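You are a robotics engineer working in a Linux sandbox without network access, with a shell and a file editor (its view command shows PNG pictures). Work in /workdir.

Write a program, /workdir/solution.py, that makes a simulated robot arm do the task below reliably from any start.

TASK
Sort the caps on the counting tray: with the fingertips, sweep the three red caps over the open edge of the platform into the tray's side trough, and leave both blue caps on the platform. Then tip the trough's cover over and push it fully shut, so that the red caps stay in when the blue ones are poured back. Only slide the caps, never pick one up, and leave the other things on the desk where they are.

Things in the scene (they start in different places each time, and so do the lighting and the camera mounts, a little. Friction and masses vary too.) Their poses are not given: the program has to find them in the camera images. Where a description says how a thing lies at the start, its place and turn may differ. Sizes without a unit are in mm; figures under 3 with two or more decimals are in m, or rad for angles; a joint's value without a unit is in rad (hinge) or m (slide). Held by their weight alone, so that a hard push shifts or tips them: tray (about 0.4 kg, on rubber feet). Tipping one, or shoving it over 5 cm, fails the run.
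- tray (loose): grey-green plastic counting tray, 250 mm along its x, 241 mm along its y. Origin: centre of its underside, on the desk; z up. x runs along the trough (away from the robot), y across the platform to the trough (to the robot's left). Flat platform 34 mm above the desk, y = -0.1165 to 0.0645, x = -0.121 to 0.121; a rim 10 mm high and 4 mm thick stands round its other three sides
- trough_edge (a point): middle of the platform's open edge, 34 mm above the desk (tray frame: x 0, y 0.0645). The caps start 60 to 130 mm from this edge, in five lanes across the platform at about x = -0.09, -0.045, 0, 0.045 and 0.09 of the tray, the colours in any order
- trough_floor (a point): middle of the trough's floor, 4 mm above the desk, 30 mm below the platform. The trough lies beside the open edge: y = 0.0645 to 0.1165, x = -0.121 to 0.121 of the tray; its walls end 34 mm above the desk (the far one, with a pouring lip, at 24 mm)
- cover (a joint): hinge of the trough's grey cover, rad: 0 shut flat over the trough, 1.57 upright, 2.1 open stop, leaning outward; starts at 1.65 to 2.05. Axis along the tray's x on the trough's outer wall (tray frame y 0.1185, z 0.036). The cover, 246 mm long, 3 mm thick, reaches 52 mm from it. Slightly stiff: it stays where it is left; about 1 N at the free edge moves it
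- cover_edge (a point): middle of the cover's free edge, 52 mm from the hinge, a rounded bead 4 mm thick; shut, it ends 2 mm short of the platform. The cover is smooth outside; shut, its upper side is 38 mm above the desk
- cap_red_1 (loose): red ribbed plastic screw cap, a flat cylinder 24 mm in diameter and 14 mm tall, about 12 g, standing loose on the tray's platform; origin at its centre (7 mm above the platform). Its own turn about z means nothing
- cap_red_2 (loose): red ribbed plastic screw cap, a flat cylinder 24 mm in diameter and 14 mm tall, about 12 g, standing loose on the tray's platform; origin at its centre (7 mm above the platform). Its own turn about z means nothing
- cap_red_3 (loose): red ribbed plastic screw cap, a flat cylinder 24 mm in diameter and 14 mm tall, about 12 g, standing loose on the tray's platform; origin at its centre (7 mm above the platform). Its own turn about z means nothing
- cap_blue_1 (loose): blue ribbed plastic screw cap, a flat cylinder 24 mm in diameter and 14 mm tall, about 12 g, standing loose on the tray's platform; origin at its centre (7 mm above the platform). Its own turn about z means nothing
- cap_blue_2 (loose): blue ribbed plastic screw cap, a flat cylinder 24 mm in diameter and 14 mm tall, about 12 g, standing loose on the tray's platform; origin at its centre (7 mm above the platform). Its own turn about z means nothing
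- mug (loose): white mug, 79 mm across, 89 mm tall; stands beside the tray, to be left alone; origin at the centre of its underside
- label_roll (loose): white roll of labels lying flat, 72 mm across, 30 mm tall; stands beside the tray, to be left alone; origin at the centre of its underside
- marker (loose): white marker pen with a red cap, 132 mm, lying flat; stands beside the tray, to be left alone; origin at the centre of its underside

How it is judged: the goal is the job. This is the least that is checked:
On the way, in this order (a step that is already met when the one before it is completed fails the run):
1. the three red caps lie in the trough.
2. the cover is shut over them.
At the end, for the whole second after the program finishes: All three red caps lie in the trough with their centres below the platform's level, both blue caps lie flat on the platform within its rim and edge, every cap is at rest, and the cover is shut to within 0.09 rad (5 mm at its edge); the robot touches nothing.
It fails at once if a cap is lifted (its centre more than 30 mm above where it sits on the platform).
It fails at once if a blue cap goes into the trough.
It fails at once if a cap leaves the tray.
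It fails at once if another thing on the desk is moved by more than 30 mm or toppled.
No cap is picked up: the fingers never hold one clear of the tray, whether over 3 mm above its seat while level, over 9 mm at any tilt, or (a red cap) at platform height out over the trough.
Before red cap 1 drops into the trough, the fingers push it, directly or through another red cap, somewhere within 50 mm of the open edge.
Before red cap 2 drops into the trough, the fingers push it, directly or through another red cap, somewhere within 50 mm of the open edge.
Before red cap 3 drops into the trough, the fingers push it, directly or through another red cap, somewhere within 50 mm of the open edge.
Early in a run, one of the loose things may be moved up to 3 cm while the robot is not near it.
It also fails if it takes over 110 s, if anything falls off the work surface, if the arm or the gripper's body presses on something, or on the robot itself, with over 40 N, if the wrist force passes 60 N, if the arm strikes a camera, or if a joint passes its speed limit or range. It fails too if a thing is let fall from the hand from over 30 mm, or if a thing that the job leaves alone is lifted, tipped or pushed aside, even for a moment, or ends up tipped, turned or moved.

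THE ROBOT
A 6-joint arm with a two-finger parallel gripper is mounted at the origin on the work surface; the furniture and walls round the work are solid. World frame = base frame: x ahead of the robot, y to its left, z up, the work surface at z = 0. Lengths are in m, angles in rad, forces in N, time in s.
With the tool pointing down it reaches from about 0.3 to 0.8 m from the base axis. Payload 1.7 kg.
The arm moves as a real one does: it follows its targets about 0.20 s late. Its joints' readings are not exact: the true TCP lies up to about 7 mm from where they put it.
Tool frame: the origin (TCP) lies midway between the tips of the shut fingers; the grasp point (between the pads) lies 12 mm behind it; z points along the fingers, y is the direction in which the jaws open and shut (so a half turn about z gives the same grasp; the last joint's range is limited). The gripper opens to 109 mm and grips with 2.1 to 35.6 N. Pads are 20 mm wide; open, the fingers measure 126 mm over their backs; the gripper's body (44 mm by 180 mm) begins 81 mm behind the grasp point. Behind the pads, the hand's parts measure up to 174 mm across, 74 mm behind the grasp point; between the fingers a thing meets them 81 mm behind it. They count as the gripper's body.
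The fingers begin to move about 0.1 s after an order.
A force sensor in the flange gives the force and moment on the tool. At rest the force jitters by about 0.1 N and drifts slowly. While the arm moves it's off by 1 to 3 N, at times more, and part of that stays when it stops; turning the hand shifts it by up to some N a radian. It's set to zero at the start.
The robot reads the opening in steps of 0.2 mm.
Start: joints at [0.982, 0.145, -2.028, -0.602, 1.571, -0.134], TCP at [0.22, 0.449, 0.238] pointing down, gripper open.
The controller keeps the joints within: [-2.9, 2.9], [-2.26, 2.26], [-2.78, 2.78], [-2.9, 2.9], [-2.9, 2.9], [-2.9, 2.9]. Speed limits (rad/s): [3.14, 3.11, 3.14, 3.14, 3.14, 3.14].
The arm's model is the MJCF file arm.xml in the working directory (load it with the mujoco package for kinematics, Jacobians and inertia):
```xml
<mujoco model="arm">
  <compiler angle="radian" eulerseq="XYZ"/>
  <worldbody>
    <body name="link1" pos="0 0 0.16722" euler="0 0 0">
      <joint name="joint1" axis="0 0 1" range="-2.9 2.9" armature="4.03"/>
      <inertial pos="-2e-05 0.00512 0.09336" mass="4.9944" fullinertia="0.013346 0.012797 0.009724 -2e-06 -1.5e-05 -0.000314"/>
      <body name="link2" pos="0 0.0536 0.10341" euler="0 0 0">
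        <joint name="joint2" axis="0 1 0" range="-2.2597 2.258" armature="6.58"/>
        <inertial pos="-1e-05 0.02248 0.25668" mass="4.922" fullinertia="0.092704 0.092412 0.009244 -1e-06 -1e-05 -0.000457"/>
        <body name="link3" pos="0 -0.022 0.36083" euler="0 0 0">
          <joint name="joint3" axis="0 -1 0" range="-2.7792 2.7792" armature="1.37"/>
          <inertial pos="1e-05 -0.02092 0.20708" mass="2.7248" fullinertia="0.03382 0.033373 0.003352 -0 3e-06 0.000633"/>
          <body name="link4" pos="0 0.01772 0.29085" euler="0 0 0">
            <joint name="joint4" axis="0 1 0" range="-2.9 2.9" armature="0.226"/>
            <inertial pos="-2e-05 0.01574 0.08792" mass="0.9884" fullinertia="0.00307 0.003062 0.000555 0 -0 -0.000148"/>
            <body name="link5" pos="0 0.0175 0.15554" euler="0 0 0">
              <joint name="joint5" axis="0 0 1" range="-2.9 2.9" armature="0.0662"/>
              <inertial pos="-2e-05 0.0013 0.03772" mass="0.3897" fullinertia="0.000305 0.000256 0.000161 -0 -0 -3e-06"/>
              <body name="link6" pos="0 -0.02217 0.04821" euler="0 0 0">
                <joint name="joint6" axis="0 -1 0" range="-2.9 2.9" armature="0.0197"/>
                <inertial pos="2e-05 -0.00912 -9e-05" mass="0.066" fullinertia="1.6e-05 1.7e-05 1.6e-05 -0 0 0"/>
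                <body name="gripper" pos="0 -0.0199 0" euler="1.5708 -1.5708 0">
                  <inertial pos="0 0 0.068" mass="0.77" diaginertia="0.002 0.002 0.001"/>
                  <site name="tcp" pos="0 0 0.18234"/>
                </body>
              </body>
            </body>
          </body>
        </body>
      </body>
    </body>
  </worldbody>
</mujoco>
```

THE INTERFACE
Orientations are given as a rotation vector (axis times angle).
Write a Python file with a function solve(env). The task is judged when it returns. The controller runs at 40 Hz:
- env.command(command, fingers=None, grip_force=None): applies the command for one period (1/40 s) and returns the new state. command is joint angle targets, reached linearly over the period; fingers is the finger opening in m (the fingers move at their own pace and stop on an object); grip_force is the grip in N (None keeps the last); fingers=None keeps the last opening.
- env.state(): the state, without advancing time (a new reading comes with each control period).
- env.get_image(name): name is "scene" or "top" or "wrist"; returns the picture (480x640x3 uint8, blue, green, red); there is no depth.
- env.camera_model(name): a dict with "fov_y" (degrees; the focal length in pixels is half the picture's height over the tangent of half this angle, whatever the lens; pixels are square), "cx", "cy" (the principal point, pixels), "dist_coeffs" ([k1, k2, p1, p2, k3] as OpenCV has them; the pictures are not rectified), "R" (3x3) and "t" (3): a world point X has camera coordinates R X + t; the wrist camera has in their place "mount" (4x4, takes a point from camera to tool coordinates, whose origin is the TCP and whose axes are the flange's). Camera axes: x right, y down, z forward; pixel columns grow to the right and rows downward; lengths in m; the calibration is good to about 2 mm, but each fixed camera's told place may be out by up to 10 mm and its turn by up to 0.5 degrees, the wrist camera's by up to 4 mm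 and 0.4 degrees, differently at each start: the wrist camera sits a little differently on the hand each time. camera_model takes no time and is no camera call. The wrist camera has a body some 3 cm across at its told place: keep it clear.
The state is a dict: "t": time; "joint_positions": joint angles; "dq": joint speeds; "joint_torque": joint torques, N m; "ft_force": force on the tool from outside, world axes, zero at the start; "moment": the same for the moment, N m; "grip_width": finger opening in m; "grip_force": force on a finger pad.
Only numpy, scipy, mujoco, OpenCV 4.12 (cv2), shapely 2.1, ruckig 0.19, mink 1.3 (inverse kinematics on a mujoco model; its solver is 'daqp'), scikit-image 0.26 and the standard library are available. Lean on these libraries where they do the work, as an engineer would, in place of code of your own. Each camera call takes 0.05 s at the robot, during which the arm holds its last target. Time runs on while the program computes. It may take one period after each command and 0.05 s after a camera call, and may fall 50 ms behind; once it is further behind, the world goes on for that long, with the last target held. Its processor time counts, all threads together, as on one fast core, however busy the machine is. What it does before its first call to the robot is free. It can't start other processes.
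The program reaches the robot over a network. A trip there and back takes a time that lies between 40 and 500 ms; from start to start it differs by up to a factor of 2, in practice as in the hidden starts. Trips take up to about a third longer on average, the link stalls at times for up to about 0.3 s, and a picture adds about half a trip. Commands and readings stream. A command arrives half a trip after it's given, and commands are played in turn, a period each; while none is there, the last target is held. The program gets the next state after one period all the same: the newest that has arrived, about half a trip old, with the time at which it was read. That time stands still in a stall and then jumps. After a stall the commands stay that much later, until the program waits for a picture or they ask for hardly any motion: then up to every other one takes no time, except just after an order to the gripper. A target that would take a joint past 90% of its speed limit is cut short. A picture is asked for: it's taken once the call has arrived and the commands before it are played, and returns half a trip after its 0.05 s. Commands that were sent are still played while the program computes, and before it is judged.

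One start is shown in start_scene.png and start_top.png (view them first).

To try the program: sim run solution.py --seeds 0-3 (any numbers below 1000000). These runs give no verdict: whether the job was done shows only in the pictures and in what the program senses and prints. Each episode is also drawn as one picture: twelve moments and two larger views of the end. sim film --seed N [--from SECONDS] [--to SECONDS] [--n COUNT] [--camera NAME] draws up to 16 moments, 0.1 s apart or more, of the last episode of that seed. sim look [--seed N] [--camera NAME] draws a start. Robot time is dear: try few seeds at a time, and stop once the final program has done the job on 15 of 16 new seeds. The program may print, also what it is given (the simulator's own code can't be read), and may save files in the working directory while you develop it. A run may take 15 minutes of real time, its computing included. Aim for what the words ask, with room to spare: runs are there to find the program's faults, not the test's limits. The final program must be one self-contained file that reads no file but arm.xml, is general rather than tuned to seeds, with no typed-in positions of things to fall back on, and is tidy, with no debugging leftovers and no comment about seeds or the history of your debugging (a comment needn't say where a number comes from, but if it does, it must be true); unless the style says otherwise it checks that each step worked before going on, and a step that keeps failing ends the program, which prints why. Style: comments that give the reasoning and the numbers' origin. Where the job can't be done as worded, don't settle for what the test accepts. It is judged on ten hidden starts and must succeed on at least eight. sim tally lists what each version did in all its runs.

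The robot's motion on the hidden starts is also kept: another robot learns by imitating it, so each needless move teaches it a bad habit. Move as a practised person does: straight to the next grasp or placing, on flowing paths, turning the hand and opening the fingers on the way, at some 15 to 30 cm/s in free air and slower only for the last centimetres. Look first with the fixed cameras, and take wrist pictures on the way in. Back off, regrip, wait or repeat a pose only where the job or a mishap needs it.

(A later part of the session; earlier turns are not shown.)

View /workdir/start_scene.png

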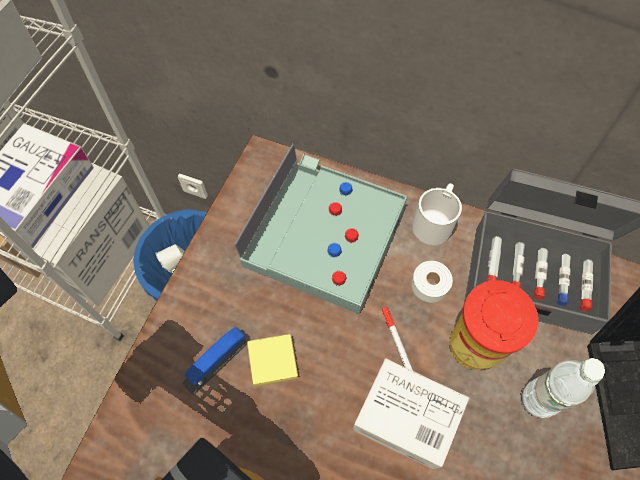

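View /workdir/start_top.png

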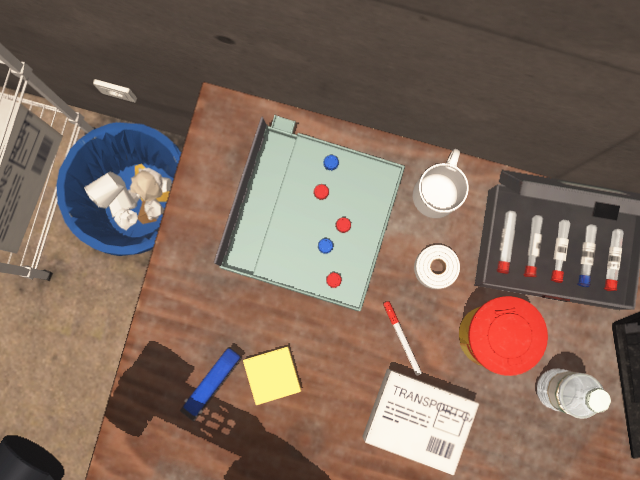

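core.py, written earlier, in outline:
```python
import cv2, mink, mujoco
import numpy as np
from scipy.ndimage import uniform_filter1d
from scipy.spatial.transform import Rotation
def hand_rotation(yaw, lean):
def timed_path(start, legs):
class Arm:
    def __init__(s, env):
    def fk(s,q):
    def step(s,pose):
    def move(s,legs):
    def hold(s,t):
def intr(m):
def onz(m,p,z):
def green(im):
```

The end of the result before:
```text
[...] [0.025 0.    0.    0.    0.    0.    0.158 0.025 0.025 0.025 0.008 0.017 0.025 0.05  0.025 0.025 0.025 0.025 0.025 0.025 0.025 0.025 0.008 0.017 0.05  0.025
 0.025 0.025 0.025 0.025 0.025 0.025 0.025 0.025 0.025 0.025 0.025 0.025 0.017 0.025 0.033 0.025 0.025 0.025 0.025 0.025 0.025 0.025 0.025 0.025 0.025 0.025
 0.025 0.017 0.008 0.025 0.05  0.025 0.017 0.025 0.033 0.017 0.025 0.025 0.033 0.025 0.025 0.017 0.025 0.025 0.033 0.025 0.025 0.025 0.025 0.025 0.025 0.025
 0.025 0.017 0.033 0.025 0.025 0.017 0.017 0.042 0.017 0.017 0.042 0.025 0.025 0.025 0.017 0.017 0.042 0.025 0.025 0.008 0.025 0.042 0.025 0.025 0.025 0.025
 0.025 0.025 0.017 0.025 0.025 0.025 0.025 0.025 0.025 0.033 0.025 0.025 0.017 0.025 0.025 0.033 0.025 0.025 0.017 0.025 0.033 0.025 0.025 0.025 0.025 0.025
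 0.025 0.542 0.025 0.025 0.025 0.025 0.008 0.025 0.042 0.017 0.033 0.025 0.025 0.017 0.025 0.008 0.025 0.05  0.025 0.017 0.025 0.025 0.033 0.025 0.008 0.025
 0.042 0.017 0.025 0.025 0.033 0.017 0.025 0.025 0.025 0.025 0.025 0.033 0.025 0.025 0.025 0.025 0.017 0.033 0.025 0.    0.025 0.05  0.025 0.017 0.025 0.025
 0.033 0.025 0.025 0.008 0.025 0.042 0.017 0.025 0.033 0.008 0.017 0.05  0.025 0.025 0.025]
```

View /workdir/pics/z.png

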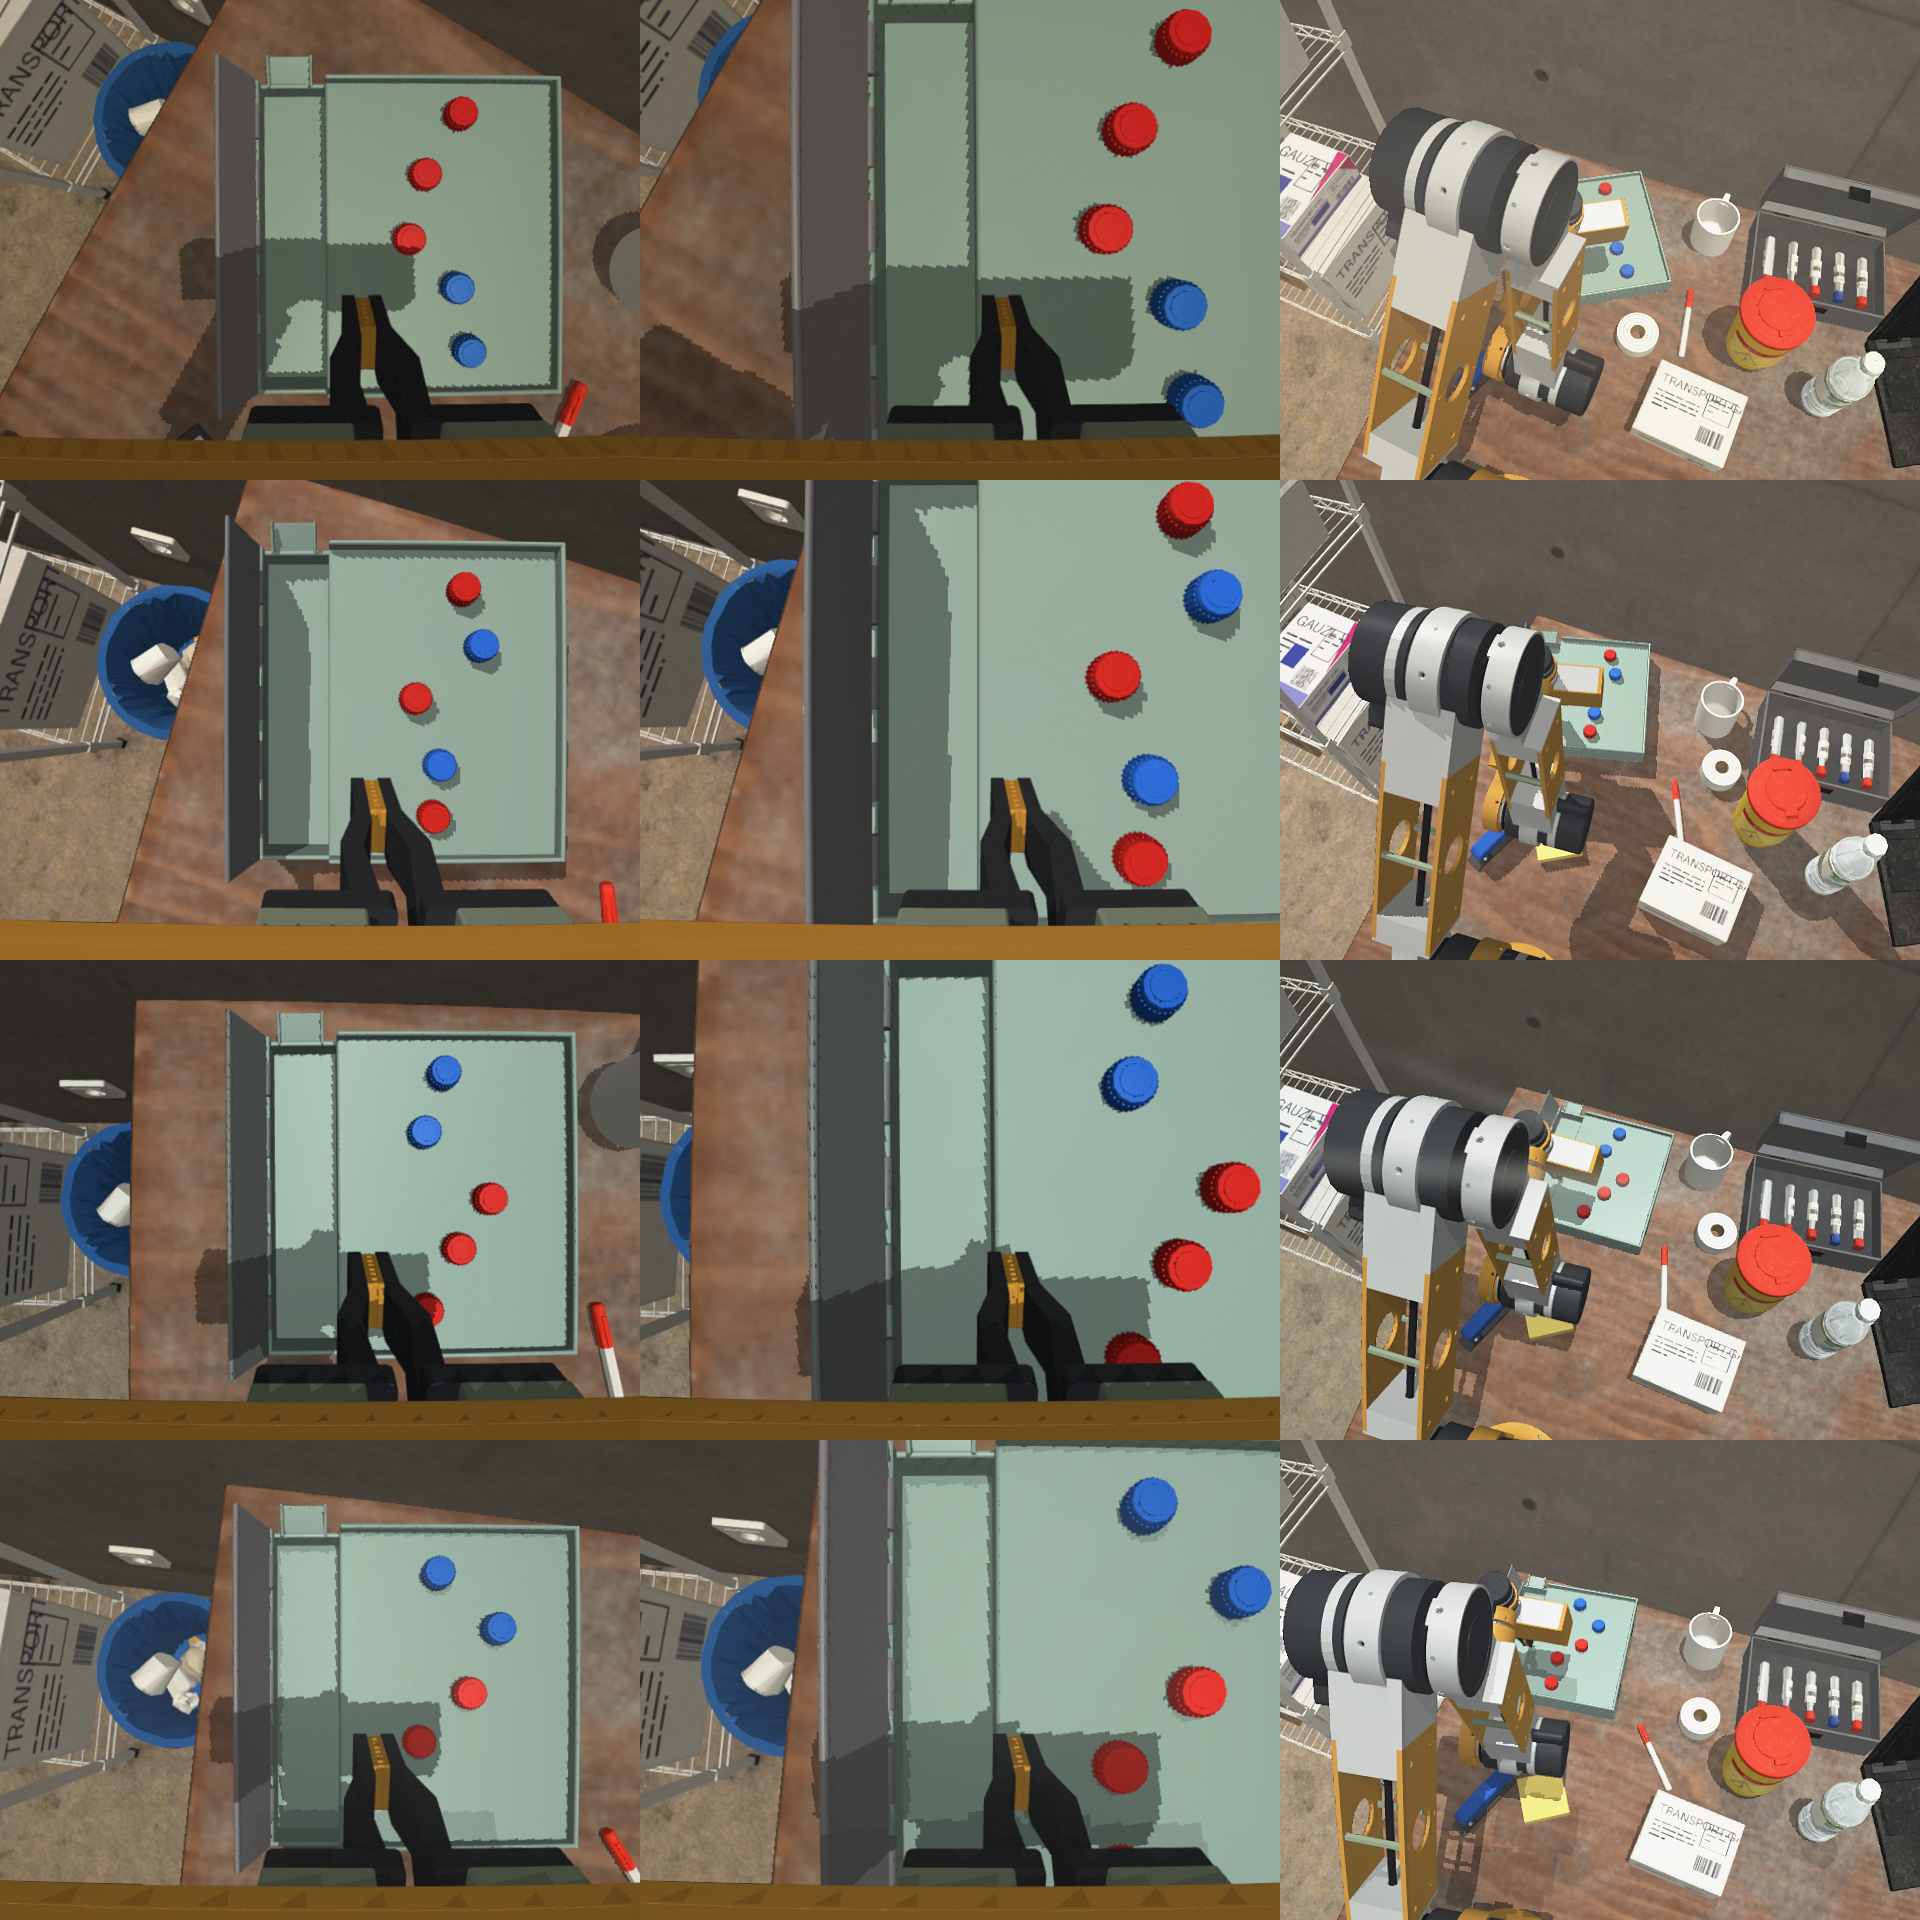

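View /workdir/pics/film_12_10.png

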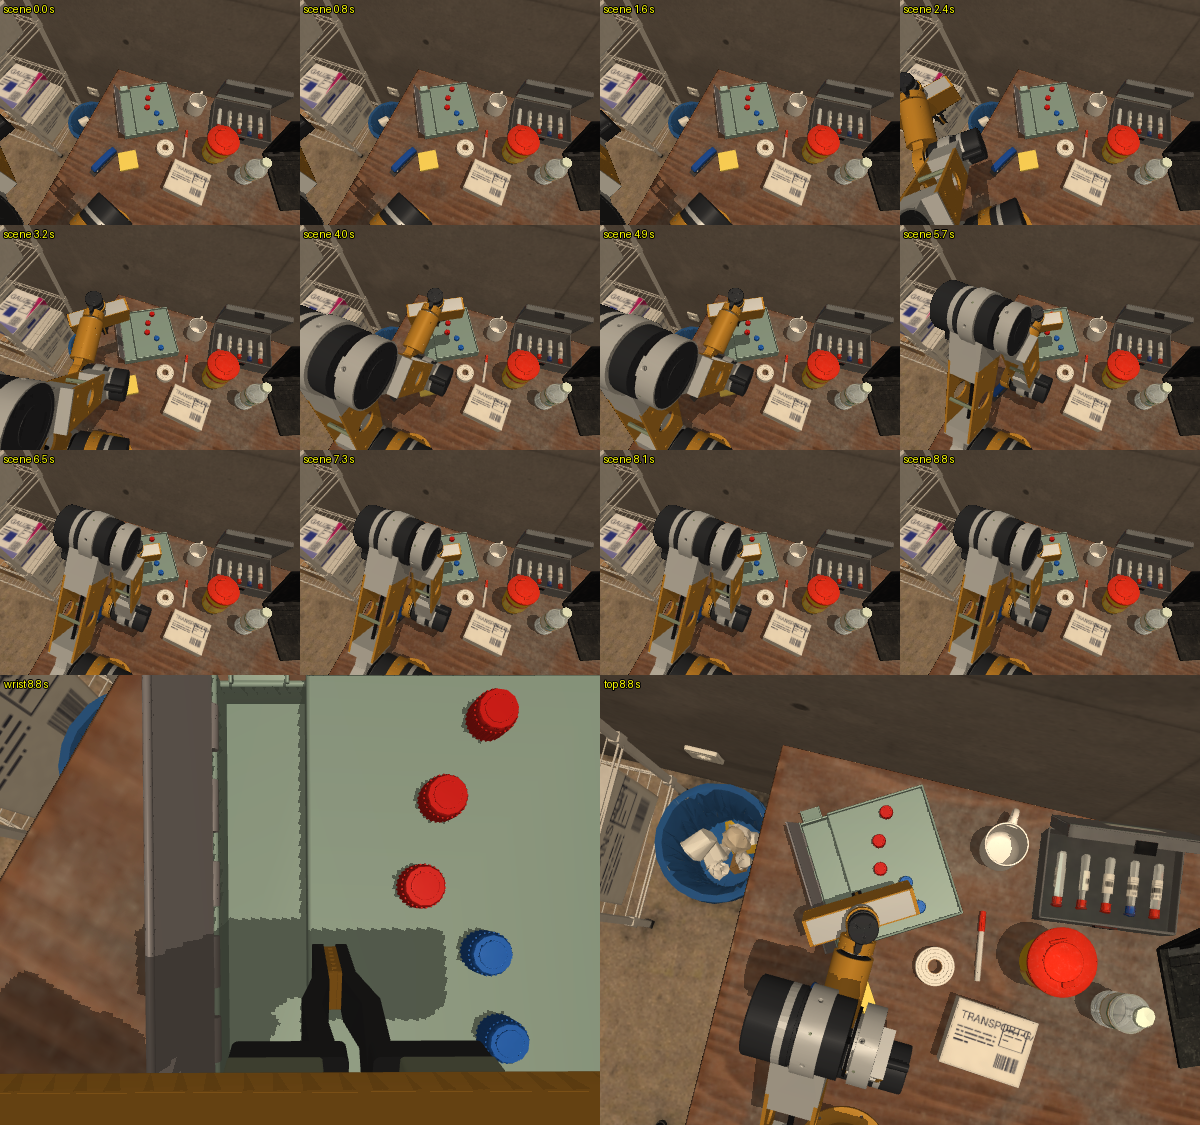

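```bash
cd /workdir; cat > t3.py <<'E'
import pickle,glob;from core import *
from scipy.optimize import least_squares
import shapely, itertools
from skimage.measure import find_contours
np.set_printoptions(precision=2,suppress=True,linewidth=160)
D=[pickle.load(open(f,'rb')) for f in sorted(glob.glob('data/[ce]*.pkl'))]
m=D[0]['wrist_m'];K=intr(m)
def proj(P,T):
    T=np.linalg.inv(T);return cv2.projectPoints(P,cv2.Rodrigues(T[:3,:3])[0],T[:3,3],K,m['dist_coeffs'])[0][:,0]
def pads(im):
    h=cv2.cvtColor(im,cv2.COLOR_BGR2HSV);k=cv2.inRange(h,(15,150,45),(28,255,255))
    k=cv2.morphologyEx(k,cv2.MORPH_OPEN,np.ones((3,3)))
    out=[]
    for x in (225,505):
        cs=[c for c in cv2.findContours(k,0,1)[0] if np.hypot(*(c[:,0].mean(0)-(x,335)))<30]
        c=max(cs,key=cv2.contourArea)[:,0].astype(float);out.append(shapely.MultiPoint(c).convex_hull.buffer(.5))
    return out,k
O=[pads(d['wrist'])[0] for d in D]
cv2.imwrite('pics/z.png',np.vstack([np.hstack([pads(d['wrist'])[1][270:400,180:560] for d in D[i:i+4]]) for i in (0,4,8)]))
for o in O:print([np.r_[p.centroid.coords[0],p.area] for p in o])
def res(g,ts):
    r=[]
    for o,t in zip(O,ts):
        T=m['mount'].copy();T[:3,3]+=t/1000
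        for s,p in zip((-1,1),o):
            P=np.array(list(itertools.product((-g[0],g[0]),(s*54.4,s*(54.4+g[1])),(0,-g[2]))))/1000
            a=np.linspace(0,2*np.pi,24,endpoint=False);n=np.c_[np.cos(a),np.sin(a)].T
            r+=list((proj(P,T)@n).max(0)-(np.array(p.exterior.coords)@n).max(0))
    return np.array(r)
r=least_squares(lambda x:res(x[:3],x[3:].reshape(-1,3)),np.r_[9,3,24,np.zeros(3*len(D))])
print(r.x[:3],r.fun.std());t=r.x[3:].reshape(-1,3);print(t,t.mean(0))
E
python3 t3.py
```

View /workdir/pics/z.png

```text
[array([ 224.43,  335.18, 1457.35]), array([ 503.19,  333.78, 1914.22])]
[array([ 233.27,  335.37, 1314.22]), array([ 509.97,  336.73, 1949.11])]
[array([ 230.46,  332.31, 1395.76]), array([ 511.57,  330.56, 2014.85])]
[array([ 233.58,  336.63, 1315.52]), array([ 512.78,  334.93, 2011.47])]
[array([ 232.85,  326.22, 1278.9 ]), array([ 506.72,  323.82, 1887.44])]
[array([ 234.06,  322.3 , 1343.17]), array([ 511.27,  322.08, 1980.54])]
[array([ 232.43,  334.58, 1413.78]), array([ 515.79,  333.08, 2112.29])]
[array([ 228.08,  332.6 , 1430.61]), array([ 508.27,  330.62, 1991.64])]
[array([ 226.41,  334.08, 1380.46]), array([ 500.58,  331.96, 1879.54])]
[array([ 235.28,  335.5 , 1316.29]), array([ 510.82,  335.57, 1943.89])]
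[array([ 228.59,  330.92, 1416.93]), array([ 511.89,  329.76, 2063.51])]
[array([ 235.24,  332.17, 1304.46]), array([ 516.69,  332.13, 2033.23])]
[ 9.13  3.21 26.94] 0.585902056324859
[[ 2.77  2.79  2.06]
 [ 3.92 -0.46  1.34]
 [ 0.97  0.02  2.94]
 [ 3.09 -0.97  2.68]
 [ 0.51  0.06 -1.68]
 [-1.68 -0.91  0.05]
 [ 1.18 -1.13  4.48]
 [ 1.3   1.11  2.42]
 [ 3.53  2.65 -0.48]
 [ 4.04 -1.17  0.62]
 [-0.01  0.46  3.95]
 [ 1.06 -1.94  3.35]] [1.72 0.04 1.81]
```

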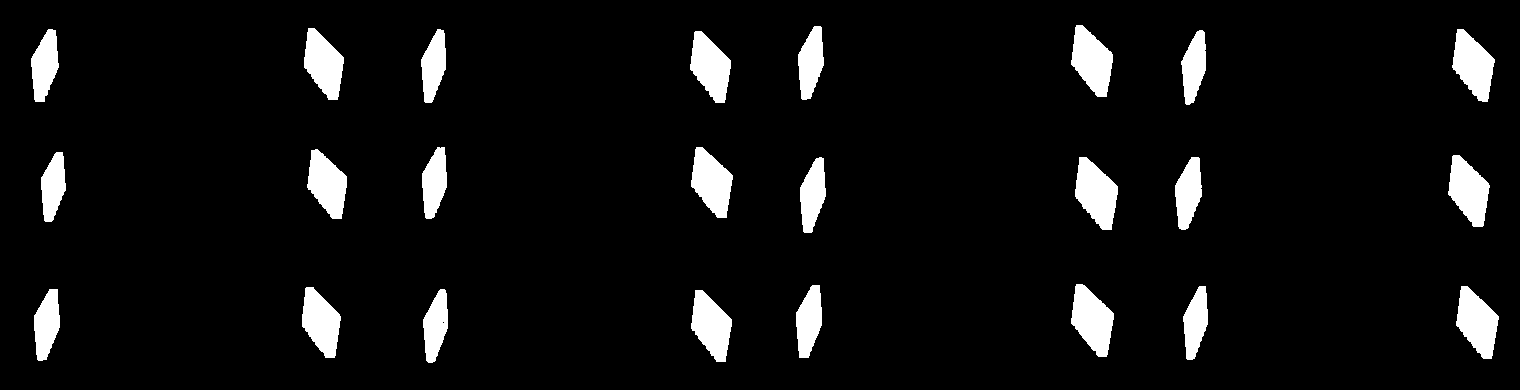

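```bash
cd /workdir; cat > solution.py <<'E'
"""Sweep the red caps into the counting tray's trough, then shut its cover.

The top camera finds the tray roughly. The wrist camera, whose mount is first
corrected against the finger pads, then measures tray and caps relative to the
hand, which cancels most of the arm's own 7 mm error. Each red cap is pushed
with the flat back of the shut fingers, so it is never between the pads. The
cover is tipped along its own arc and pressed until the wrist feels its stop.

A hand pose is (x, y, z, yaw, lean) of the TCP. At yaw 0 the jaws lie along y
and the camera is on the side away from the robot; lean tips the top of the
hand back towards the robot. Units are m, rad, N and s.
"""
import itertools
from dataclasses import dataclass

import cv2
import mink
import mujoco
import numpy as np
import shapely
from scipy.cluster.vq import kmeans2
from scipy.ndimage import map_coordinates, uniform_filter1d
from scipy.optimize import least_squares
from scipy.spatial.transform import Rotation

# Tray, cover and caps, in the tray's frame, from the task description.
TRAY_HALF_X, TRAY_HALF_Y = 0.125, 0.1205
INNER_HALF_X, INNER_HALF_Y = 0.121, 0.1165
EDGE_Y = 0.0645
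PLATFORM_Z, RIM_Z = 0.034, 0.044
HINGE_Y, HINGE_Z = 0.1185, 0.036
COVER_REACH, COVER_TOP_Z, COVER_OPEN_STOP = 0.052, 0.038, 2.1
CAP_RADIUS, CAP_HEIGHT = 0.012, 0.014
RED_CAPS, BLUE_CAPS = 3, 2

# The shut fingertips: 20 mm wide, and 126 - 109 = 17 mm over their backs.
TIP_HALF_WIDTH, TIP_HALF_THICKNESS = 0.010, 0.0085
# The visible ochre block of a pad, fitted to wrist pictures of the open hand.
PAD_HALF_WIDTH, PAD_THICKNESS, PAD_LENGTH = 0.0091, 0.0032, 0.027

DT = 1 / 40
ACCELERATION = 0.8
FREE_SPEED, NEAR_SPEED, PUSH_SPEED = 0.28, 0.08, 0.11
SETTLE_TIME = 0.3      # the arm's 0.2 s lag, and a little for it to come to rest
CRASH_FORCE = 25.0     # far above a cap (0.1 N), the cover (1 N) and sensor error (3 N)

PUSH_HEIGHT = 0.005    # lowest corner of the tips over the platform: low on the 14 mm cap
HOP_Z = PLATFORM_Z + 0.040   # clears caps and rim even where the path's corners are rounded
RUN_UP = 0.009         # gap at which the tips come down behind a cap
MAX_LEAN = np.radians(20)
MAX_TRIES = 3


class StepFailed(Exception):
    """A step cannot be completed; the text says why."""


# ---------------------------------------------------------------- motion

def timed_path(start, legs):
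    """One pose per control period through legs of (pose, speed, corner rounding).

    Corners become Bezier arcs, so the hand flows through them and stops only
    at the end. Speed is limited by the acceleration along and across the path.
    """
    def length(v):  # a turn counts as the travel of a point 0.15 m from the TCP
        return np.linalg.norm(v * [1, 1, 1, 0.15, 0.15], axis=-1)

    corners = [start] + [leg[0] for leg in legs] + [legs[-1][0]]
    points, limits = [start], [0.0]
    for i, (corner, speed, rounding) in enumerate(legs):
        back, on = corners[i] - corner, corners[i + 2] - corner
        cut = min(rounding, length(back) / 2, length(on) / 2)
        entry = corner + back * cut / max(length(back), 1e-9)
        n = int(np.ceil(length(entry - points[-1]) / 0.0005 - 1e-6))
        points += list(np.linspace(points[-1], entry, n + 1)[1:])
        limits += [speed] * n
        if cut > 1e-6:
            leave = corner + on * cut / length(on)
            u = np.linspace(0, 1, int(cut / 0.0003) + 3)[1:, None]
            points += list((1 - u) ** 2 * entry + 2 * u * (1 - u) * corner + u ** 2 * leave)
            limits += list(speed + (legs[i + 1][1] - speed) * u[:, 0])
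    if len(points) < 3:
        return [legs[-1][0]]

    points, v = np.array(points), np.array(limits)
    steps = np.diff(points, axis=0)
    ds = length(steps)
    curvature = length(np.diff(steps / ds[:, None], axis=0)) / ds[1:]
    v[1:-1] = np.minimum(v[1:-1], np.sqrt(ACCELERATION / (curvature + 1e-9)))
    v[-1] = 0.0
    for i in range(len(ds)):
        v[i + 1] = min(v[i + 1], np.sqrt(v[i] ** 2 + 2 * ACCELERATION * ds[i]))
    for i in reversed(range(len(ds))):
        v[i] = min(v[i], np.sqrt(v[i + 1] ** 2 + 2 * ACCELERATION * ds[i]))
    t = np.r_[0, np.cumsum(2 * ds / (v[:-1] + v[1:]))]
    ticks = np.arange(-1, t[-1] / DT + 3) * DT
    poses = np.column_stack([np.interp(ticks, t, column) for column in points.T])
    return uniform_filter1d(poses, 5, axis=0, mode="nearest")  # limits the jerk


class Robot:
    """The arm, moved with its fingers shut, and its wrist camera."""

    def __init__(self, env):
        self.env = env
        self.model = mujoco.MjModel.from_xml_path("arm.xml")
        self.target = mink.Configuration(self.model)
        self.reading = mink.Configuration(self.model)
        self.task = mink.FrameTask("tcp", "site", position_cost=1.0, orientation_cost=0.3)
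        self.state = env.state()
        self.target.update(self.state["joint_positions"])
        tool = self.tool()
        self.pose = np.r_[tool[:3, 3], np.arctan2(tool[1, 0], tool[0, 0]), 0.0]
        self.lens = env.camera_model("wrist")
        self.mount = np.array(self.lens["mount"])

    def tool(self):
        """Tool-to-world transform according to the newest joint readings."""
        self.reading.update(self.state["joint_positions"])
        return self.reading.get_transform_frame_to_world("tcp", "site").as_matrix()

    def step(self, pose):
        """Command a pose for one period."""
        turn = Rotation.from_euler("ZYX", [pose[3], -pose[4], np.pi]).as_matrix()
        self.task.set_target(
            mink.SE3.from_rotation_and_translation(mink.SO3.from_matrix(turn), pose[:3]))
        for _ in range(2):
            velocity = mink.solve_ik(self.target, [self.task], DT, "daqp", damping=1e-8)
            self.target.integrate_inplace(velocity, DT)
        self.state = self.env.command(self.target.q, fingers=0.0, grip_force=20.0)
        self.pose = pose

    def move(self, legs):
        """Follow the legs; on meeting something hard, go back along them and give up."""
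        poses = timed_path(self.pose, legs)
        for i, pose in enumerate(poses):
            self.step(pose)
            if np.linalg.norm(self.state["ft_force"]) > CRASH_FORCE:
                for earlier in poses[i::-1][:round(1.0 / DT)]:
                    self.step(earlier)
                raise StepFailed("the hand ran into something")

    def hold(self, seconds):
        for _ in range(round(seconds / DT)):
            self.step(self.pose)

    def look(self):
        """A wrist picture, and the camera that took it."""
        self.hold(SETTLE_TIME)
        image = self.env.get_image("wrist")
        self.state = self.env.state()
        return image, Camera(self.lens, self.tool() @ self.mount)


# ---------------------------------------------------------------- vision

class Camera:
    """A lens model at a pose (the camera-to-world transform)."""

    def __init__(self, lens, pose):
        focal = 240 / np.tan(np.radians(lens["fov_y"]) / 2)
        self.matrix = np.array([[focal, 0, lens["cx"]], [0, focal, lens["cy"]], [0, 0, 1]])
        self.distortion = np.array(lens["dist_coeffs"], float)
        self.rotation, self.place = pose[:3, :3], pose[:3, 3]

    def project(self, points):
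        local = (points - self.place) @ self.rotation
        zero = np.zeros(3)
        return cv2.projectPoints(local, zero, zero, self.matrix, self.distortion)[0][:, 0]

    def on_level(self, pixels, z):
        """The points at height z that the pixels show."""
        pixels = np.array(pixels, float).reshape(-1, 1, 2)
        ideal = cv2.undistortPoints(pixels, self.matrix, self.distortion)[:, 0]
        rays = np.c_[ideal, np.ones(len(ideal))] @ self.rotation.T
        return self.place + rays * (z - self.place[2]) / rays[:, 2:]


@dataclass
class Tray:
    """The tray's frame in the robot's coordinates."""
    origin: np.ndarray
    yaw: float

    def rotation(self):
        return Rotation.from_euler("z", self.yaw).as_matrix()

    def to_world(self, points):
        return np.asarray(points) @ self.rotation().T + self.origin

    def from_world(self, points):
        return (points - self.origin) @ self.rotation()

    def pose(self, x, y, z, turn=0.0, lean=0.0):
        """The hand pose for a place and turn given in the tray's frame."""
        return np.r_[self.to_world([x, y, z]), self.yaw + turn, lean]


def outlines(mask):
    """Outlines of a mask's blobs, without specks and hairlines."""
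    mask = cv2.morphologyEx(mask.astype(np.uint8), cv2.MORPH_OPEN, np.ones((3, 3), np.uint8))
    found = cv2.findContours(mask, cv2.RETR_EXTERNAL, cv2.CHAIN_APPROX_NONE)[0]
    return [outline[:, 0] for outline in found]


def tray_coloured(image):
    """Even when bleached or shaded, the tray is the one thing whose strongest colour is green."""
    blue, green, red = cv2.split(cv2.blur(image, (3, 3)).astype(np.float32))
    return (green > 1.025 * red + 1) & (green > 0.97 * blue)


def cap_coloured(image):
    """Masks of the red and the blue pixels."""
    blue, green, red = cv2.split(image.astype(np.float32))
    return (red > 1.6 * np.maximum(green, blue) + 5), (blue > 1.5 * red + 10) & (blue > 1.15 * green)


def correct_mount(image, lens, opening):
    """Shift the told wrist camera mount until the open pads fall where they are seen.

    The told place may be 4 mm out, too much beside a 14 mm cap. The pads' known
    distance apart gives the shift in depth as well as across the picture.
    """
    told = np.array(lens["mount"])
    ochre = cv2.inRange(cv2.cvtColor(image, cv2.COLOR_BGR2HSV), (15, 150, 35), (28, 255, 255))
    blobs = [b for b in outlines(ochre) if cv2.contourArea(b) > 500]  # a pad: 1300 to 2100 px
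    if len(blobs) < 2:
        return None
    angles = np.linspace(0, 2 * np.pi, 24, endpoint=False)
    directions = np.array([np.cos(angles), np.sin(angles)])
    pads, extents = [], []
    for side in (-1, 1):
        pad = np.array(list(itertools.product(
            (-PAD_HALF_WIDTH, PAD_HALF_WIDTH),
            (side * opening / 2, side * (opening / 2 + PAD_THICKNESS)),
            (0, -PAD_LENGTH))))
        expected = Camera(lens, told).project(pad).mean(axis=0)
        blob = min(blobs, key=lambda b: np.linalg.norm(b.mean(axis=0) - expected))
        pads.append(pad)
        extents.append((blob @ directions).max(axis=0) + 0.5)  # to the pixels' outer side

    def shifted(shift):
        mount = told.copy()
        mount[:3, 3] += shift
        return mount

    def misfit(shift):
        camera = Camera(lens, shifted(shift))
        return np.concatenate([(camera.project(pad) @ directions).max(axis=0) - extent
                               for pad, extent in zip(pads, extents)])

    fit = least_squares(misfit, np.zeros(3), x_scale=0.001, loss="soft_l1")
    return shifted(fit.x) if np.median(np.abs(fit.fun)) < 1.5 else None


def rough_tray(image, camera):
    """The tray, to about a centimetre, as the rectangle round the largest green patch."""
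    blobs = outlines(tray_coloured(image))
    if not blobs:
        return None
    outline = cv2.approxPolyDP(max(blobs, key=cv2.contourArea), 1.0, True)
    if len(outline) < 4:
        return None
    patch = shapely.Polygon(camera.on_level(outline, RIM_Z)[:, :2]).buffer(0)
    # Closing fills the notches that fingers and caps leave; opening drops the pouring lip.
    patch = patch.buffer(0.02).buffer(-0.045).buffer(0.025)
    if patch.is_empty:
        return None
    centre, size, angle = cv2.minAreaRect(np.float32(shapely.get_coordinates(patch)))
    if not 0.21 < min(size) <= max(size) < 0.28:
        return None
    # Of the rectangle's four directions, the tray's x is the one away from the robot.
    yaw = (np.radians(angle) + np.pi / 4) % (np.pi / 2) - np.pi / 4
    return Tray(np.r_[centre, 0.0], yaw)


def fit_tray(image, camera, tray):
    """Refine place, height and yaw on the rim's outer edges, seen from above the tray."""
    along_y, along_x = np.linspace(-0.113, 0.058, 40), np.linspace(-0.118, 0.118, 40)
    sides = [([(TRAY_HALF_X, y, RIM_Z) for y in along_y], (1, 0, 0)),
             ([(-TRAY_HALF_X, y, RIM_Z) for y in along_y], (-1, 0, 0)),
             ([(x, -TRAY_HALF_Y, RIM_Z) for x in along_x], (0, -1, 0))]
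    points = np.vstack([side for side, _ in sides])
    outward = np.repeat([normal for _, normal in sides], 40, axis=0)
    greenness = cv2.GaussianBlur(
        image[..., 1].astype(np.float32) - image[..., 2], (0, 0), 0.8)

    for reach in (14, 4):  # pixels searched to either side of each edge
        pixels = camera.project(tray.to_world(points))
        normals = camera.project(tray.to_world(points + 0.001 * outward)) - pixels
        normals /= np.linalg.norm(normals, axis=1, keepdims=True)
        offsets = np.arange(-reach, reach, 0.25)
        scan = pixels[:, None] + offsets[:, None] * normals[:, None]
        profile = map_coordinates(greenness, [scan[..., 1], scan[..., 0]], order=1, mode="nearest")
        # The edge is the steepest fall, over two pixels, from green to not green.
        inner, outer = profile[:, :-8], profile[:, 8:]
        fall = np.where((inner > 3) & (outer < 2), inner - outer, 0)
        edges = pixels + offsets[fall.argmax(axis=1) + 4, None] * normals
        seen = fall.max(axis=1) > 8
        if seen.sum() < 30:
            return None

        def misfit(p):
            guess = camera.project(Tray(p[:3], p[3]).to_world(points))
            return np.sum((guess - edges) * normals, axis=1) * seen

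        fit = least_squares(misfit, np.r_[tray.origin, tray.yaw], x_scale=0.001,
                            loss="soft_l1", f_scale=0.5)
        tray = Tray(fit.x[:3], fit.x[3])
    agreeing = (seen & (np.abs(fit.fun) < 1.5)).reshape(3, -1).sum(axis=1)
    # The tray stands on the desk: a height far beyond the arm's 7 mm error is a bad fit.
    return tray if agreeing.min() >= 10 and abs(tray.origin[2]) < 0.015 else None


@dataclass
class Caps:
    """Cap centres (x, y) in the tray's frame."""
    red: list
    blue: list
    in_trough: list


def find_caps(image, camera, tray, least_visible):
    """The caps of which at least the given share of the outline's area is seen."""
    angles = np.linspace(0, 2 * np.pi, 24, endpoint=False)
    cylinder = np.array([(CAP_RADIUS * np.cos(a), CAP_RADIUS * np.sin(a), z)
                         for a in angles for z in (-CAP_HEIGHT / 2, CAP_HEIGHT / 2)])
    level = tray.origin[2] + PLATFORM_Z + CAP_HEIGHT / 2
    caps = Caps([], [], [])
    for mask, on_platform in zip(cap_coloured(image), (caps.red, caps.blue)):
        for outline in outlines(mask):
            if cv2.contourArea(outline) < 100:
                continue
            rows, columns = np.nonzero(cv2.fillPoly(np.zeros(mask.shape, np.uint8), [outline], 1))
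            pixels = np.c_[columns, rows].astype(float)
            centre = camera.on_level(pixels.mean(axis=0), level)
            x, y, _ = tray.from_world(centre)[0]
            if abs(x) > INNER_HALF_X or abs(y) > INNER_HALF_Y:
                continue
            whole = shapely.MultiPoint(camera.project(centre + cylinder)).convex_hull.area
            share = len(pixels) / whole
            if y > EDGE_Y:
                # Lying 30 mm lower, and perhaps on its side, a cap looks about half as big.
                if on_platform is caps.red and share > 0.25:
                    caps.in_trough.append(np.array([x, y]))
            elif share > least_visible:
                # Caps that touch make one blob.
                centres = kmeans2(pixels, max(1, round(share)), minit="++", seed=0)[0]
                on_platform.extend(tray.from_world(camera.on_level(centres, level))[:, :2])
    return caps


def cover_hides_trough(image, camera, tray):
    """Whether the whole strip over the trough shows neither tray nor caps."""
    strip = [(x, y, COVER_TOP_Z) for x in np.linspace(0.01, 0.10, 20)
             for y in np.linspace(EDGE_Y + 0.007, HINGE_Y - 0.010, 10)]
    columns, rows = np.round(camera.project(tray.to_world(strip))).astype(int).T
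    bare = tray_coloured(image) | cap_coloured(image)[0]
    return bare[rows.clip(0, 479), columns.clip(0, 639)].mean() < 0.05


# ---------------------------------------------------------------- the job

def find_tray_from_above(env):
    lens = env.camera_model("top")
    world_to_camera = np.vstack([np.c_[lens["R"], lens["t"]], [0, 0, 0, 1]])
    camera = Camera(lens, np.linalg.inv(world_to_camera))
    for _ in range(MAX_TRIES):
        tray = rough_tray(env.get_image("top"), camera)
        if tray is not None:
            return tray
    raise StepFailed("the top camera does not show the tray")


def calibrate_wrist_camera(robot):
    for _ in range(MAX_TRIES):
        mount = correct_mount(robot.env.get_image("wrist"), robot.lens, robot.state["grip_width"])
        if mount is not None:
            robot.mount = mount
            return
    raise StepFailed("the wrist camera does not show the finger pads")


def survey(robot, tray):
    """Measure the tray and all caps from above the open edge, which is on the way in.

    From 0.2 m up the whole tray is in view and the fingers hide no cap.
    """
    for attempt in range(MAX_TRIES):
        view = tray.pose(0.0, EDGE_Y, 0.20 + 0.02 * attempt)
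        legs = [(view, FREE_SPEED, 0)]
        if robot.pose[2] < HOP_Z:  # come clear of the caps first
            legs.insert(0, (robot.pose + [0, 0, 0.06, 0, 0], FREE_SPEED, 0.03))
        robot.move(legs)
        image, camera = robot.look()
        tray = rough_tray(image, camera) or tray
        fitted = fit_tray(image, camera, tray)
        if fitted is None:
            continue
        tray = fitted
        caps = find_caps(image, camera, tray, least_visible=0.7)
        accounted_for = caps.in_trough or len(caps.red) == RED_CAPS
        if len(caps.blue) == BLUE_CAPS and accounted_for:
            return tray, caps
    raise StepFailed("the wrist camera does not show the tray with all its caps")


@dataclass
class Push:
    """A straight stroke of the TCP, in the tray's frame."""
    cap: np.ndarray
    start: np.ndarray
    end: np.ndarray
    turn: float
    clearance: float


def plan_push(cap, others):
    """The most direct stroke that takes this cap over the edge and touches nothing else."""
    rim = shapely.LineString([(-INNER_HALF_X, INNER_HALF_Y), (-INNER_HALF_X, -INNER_HALF_Y),
                              (INNER_HALF_X, -INNER_HALF_Y), (INNER_HALF_X, INNER_HALF_Y)])
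    pushes = []
    for turn in np.radians(np.arange(-40, 41, 4)):
        ahead = np.array([-np.sin(turn), np.cos(turn)])
        # The stroke ends with the whole cap past the edge.
        drop = cap + ahead * (EDGE_Y + CAP_RADIUS - cap[1]) / ahead[1]
        start = cap - ahead * (CAP_RADIUS + RUN_UP + TIP_HALF_THICKNESS)
        end = drop - ahead * (CAP_RADIUS + TIP_HALF_THICKNESS)
        tips = shapely.LineString([start - ahead * TIP_HALF_THICKNESS, end]).buffer(
            TIP_HALF_WIDTH, cap_style="flat")
        swept = tips | shapely.LineString([cap, drop]).buffer(CAP_RADIUS)
        clearance = min([swept.distance(rim)]
                        + [swept.distance(shapely.Point(o)) - CAP_RADIUS for o in others])
        pushes.append(Push(cap, start, end, turn, clearance))
    # 6 mm of room covers the measuring and tracking errors; with that, straighter is better.
    return max(pushes, key=lambda p: min(p.clearance, 0.006) - 0.002 * abs(p.turn))


def choose_push(caps):
    """Work from the near lane to the far one, where the camera looks; put off blocked caps."""
    pushes = [plan_push(cap, [o for o in caps.red + caps.blue if o is not cap])
              for cap in sorted(caps.red, key=lambda cap: cap[0])]
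    push = max(pushes, key=lambda p: min(p.clearance, 0.003))
    if push.clearance <= 0:
        raise StepFailed("no red cap has a free way to the trough")
    return push


def sweep(robot, tray, push):
    """Hop behind the cap, come down and push it over the edge, in one movement."""
    # The tray's far end may stand against a wall. Upright, the wrist camera sticks out
    # 91 mm; leaning back more with each lane keeps it and the hand's body over the tray.
    lean = np.interp(push.start[0], (-0.03, 0.09), (0.0, MAX_LEAN))
    z = PLATFORM_Z + PUSH_HEIGHT + TIP_HALF_WIDTH * np.sin(lean)

    def at(place, height):
        return tray.pose(*place, height, push.turn, lean)

    legs = [(at(push.start, HOP_Z), FREE_SPEED, 0.022),
            (at(push.start, z), NEAR_SPEED, 0.005),
            (at(push.end, z), PUSH_SPEED, 0)]
    x, y, height = tray.from_world(robot.pose[:3])
    if height < HOP_Z:  # rise while drawing back along the lane just cleared
        legs.insert(0, (np.r_[tray.to_world([x, y - 0.025, HOP_Z]), robot.pose[3:]],
                        FREE_SPEED, 0.03))
    robot.move(legs)


def sort_caps(robot, tray):
    """Sweep until no red cap is left on the platform; returns the measured tray."""
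    tray, caps = survey(robot, tray)
    mishaps = 0
    while caps.red:
        push = choose_push(caps)
        sweep(robot, tray, push)
        # The hand has stopped over the edge, where the camera sees into the trough.
        seen = find_caps(*robot.look(), tray, least_visible=0.85)
        caps.red = [cap for cap in caps.red if cap is not push.cap]
        dropped = any(abs(cap[0] - push.end[0]) < 0.04 for cap in seen.in_trough)
        # 8 mm is more than two views disagree by, and less than a push tolerates.
        undisturbed = all(any(np.linalg.norm(cap - old) < 0.008 for old in known)
                          for found, known in ((seen.red, caps.red), (seen.blue, caps.blue))
                          for cap in found)
        if not (dropped and undisturbed):
            mishaps += 1
            if mishaps > MAX_TRIES:
                raise StepFailed("the red caps keep missing the trough")
            print("The push did not end as planned; looking again.")
            tray, caps = survey(robot, tray)
    return tray


def tip_cover(robot, tray, x):
    """Reach over the cover and draw it along its own arc until it is nearly shut."""
    radius = 0.038  # far enough out to need little force, with 14 mm to spare at the free edge
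    skin = COVER_TOP_Z - HINGE_Z

    def touching(angle):
        """The tips' leading lower edge on the cover's outer face."""
        y = HINGE_Y - radius * np.cos(angle) + skin * np.sin(angle) + TIP_HALF_THICKNESS
        return tray.pose(x, y, HINGE_Z + radius * np.sin(angle) + skin * np.cos(angle))

    over = HINGE_Z + COVER_REACH + 0.025
    behind = HINGE_Y - COVER_REACH * np.cos(COVER_OPEN_STOP) + TIP_HALF_THICKNESS + 0.012
    legs = [(tray.pose(x, EDGE_Y + 0.015, over), FREE_SPEED, 0.04),
            (tray.pose(x, behind, over), FREE_SPEED, 0.022),
            (tray.pose(x, behind, HINGE_Z + radius - 0.005), 2 * NEAR_SPEED, 0.012)]
    legs += [(touching(angle), NEAR_SPEED, 0.01) for angle in np.linspace(np.pi / 2, 0.1, 8)]
    robot.move(legs)


def press_cover(robot, tray):
    """Press down until the cover meets its stop; returns whether that was at the shut height."""
    f0 = robot.state["ft_force"][2]
    while robot.pose[2] > tray.origin[2] + COVER_TOP_Z - 0.005:
        robot.step(robot.pose - [0, 0, 0.003 * DT, 0, 0])
        if robot.state["ft_force"][2] - f0 > 8:
            break
    return True


def shut_cover(robot, tray):
    # Near the middle the push cannot turn the tray.
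    x = np.clip(tray.from_world(robot.pose[:3])[0], -0.03, 0.03)
    for _ in range(MAX_TRIES):
        tip_cover(robot, tray, x)
        stopped_shut = press_cover(robot, tray)
        robot.move([(robot.pose + [0, 0, 0.07, 0, 0], FREE_SPEED, 0)])
        if stopped_shut and cover_hides_trough(*robot.look(), tray):
            return
    raise StepFailed("the cover does not shut")


def solve(env):
    robot = Robot(env)
    try:
        calibrate_wrist_camera(robot)
        tray = sort_caps(robot, find_tray_from_above(env))
        shut_cover(robot, tray)
        print("Done: the red caps are in the trough and the cover is shut.")
    except StepFailed as reason:
        print(f"Stopped: {reason}.")
E
cat > t4.py <<'E'
import pickle,glob,time;from solution import *
np.set_printoptions(precision=1,suppress=True,linewidth=160)
def topcam(l): return Camera(l,np.linalg.inv(np.vstack([np.c_[l["R"], l["t"]], [0, 0, 0, 1]])))
for f in sorted(glob.glob('data/[ce]*.pkl')):
    d=pickle.load(open(f,'rb'));c=topcam(d['top_m']);t=rough_tray(d['top'],c)
    m=correct_mount(d['wrist'],d['wrist_m'],.1087);print(t.origin*1e3,round(t.yaw,3),(m-d['wrist_m']['mount'])[:3,3]*1e3)
    if 'shots' in d:
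        k=find_caps(d['top'],c,t,.7);print(' top',np.array(k.red+k.blue).ravel()*1e3)
        t0=time.process_time()
        im,T=d['shots'][0];c=Camera(d['wrist_m'],T@m);r=rough_tray(im,c);t=fit_tray(im,c,r);k=find_caps(im,c,t,.7);choose_push(k);print(' ',r.origin*1e3,t.origin*1e3,round(t.yaw,3),time.process_time()-t0)
        print(' ovw',np.array(k.red+k.blue).ravel()*1e3)
        im,T=d['shots'][1];c=Camera(d['wrist_m'],T@m);k=find_caps(im,c,t,.85);print(' low',np.array(k.red+k.blue).ravel()*1e3)
E
python3 t4.py
```

```text
[533.3 -64.9   0. ] 0.266 [2.7 2.8 2.2]
[531.2 -79.    0. ] -0.252 [ 3.9 -0.5  1.4]
[528.5 -15.7   0. ] 0.017 [0.9 0.  3. ]
[548.7 -19.8   0. ] -0.298 [ 3.  -1.   2.8]
[531.4  -2.3   0. ] -0.265 [ 0.4  0.1 -1.6]
[557.7 -25.6   0. ] -0.131 [-1.7 -0.9  0.2]
[542.  -69.8   0. ] -0.077 [ 1.1 -1.1  4.6]
[529.5 -44.9   0. ] 0.017 [1.2 1.1 2.5]
[526.1 -80.1   0. ] 0.273 [ 3.5  2.7 -0.4]
 top [ -8.5   1.4  41.  -11.2  87.9 -39.6 -96.2 -44.7 -46.8 -35.7]
  [523.6 -78.5   0. ] [516.6 -80.8  -6.9] 0.278 0.04688361600000013
 ovw [ -2.   -0.5  48.1 -13.2  95.3 -41.5 -90.1 -47.3 -40.5 -38. ]
 low [ -1.8  -2.   48.7 -14.7  96.2 -43.2 -90.7 -49.6 -40.7 -39.8]
[549.2 -44.6   0. ] 0.029 [ 4.  -1.2  0.7]
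 top [-93.7 -15.9  -2.9  -1.8  81.6 -39.4 -54.2 -20.3  37.7 -52.7]
  [557.8 -41.5   0. ] [551.4 -42.   -6.7] 0.032 0.045395405000000055
 ovw [-88.7 -16.5   3.3  -2.5  88.1 -40.4 -48.5 -21.3  44.1 -54. ]
 low [-88.9 -17.1   4.1  -2.9  89.2 -40.9 -48.3 -21.9  45.  -54.7]
[547.4 -90.    0. ] -0.244 [-0.1  0.5  4.1]
 top [-94.1  -3.9 -46.9 -28.2  -9.  -52.3  41.6  -2.2  86.7 -17.7]
  [547.3 -80.3   0. ] [537.3 -93.2  -6.9] -0.232 0.048367397000000034
 ovw [-41.4 -28.3  -3.1 -52.5  48.2  -2.4  93.5 -17.8]
 low [-41.1 -29.7  -2.7 -54.1  49.1  -3.5  94.5 -19.1]
[582.8 -36.6   0. ] -0.141 [ 1.  -1.9  3.5]
 top [-101.9    2.6  -48.3    4.9  -11.7  -33.6   37.9  -56.4   80.7  -10.1]
  [569.2 -39.4   0. ] [563.  -39.1  -6.7] -0.142 0.04684155699999981
 ovw [-41.2   3.9  -4.1 -34.6  45.5 -57.1  88.1 -10.7]
 low [-41.6   3.4  -4.3 -35.4  45.7 -58.1  88.5 -11.2]
```

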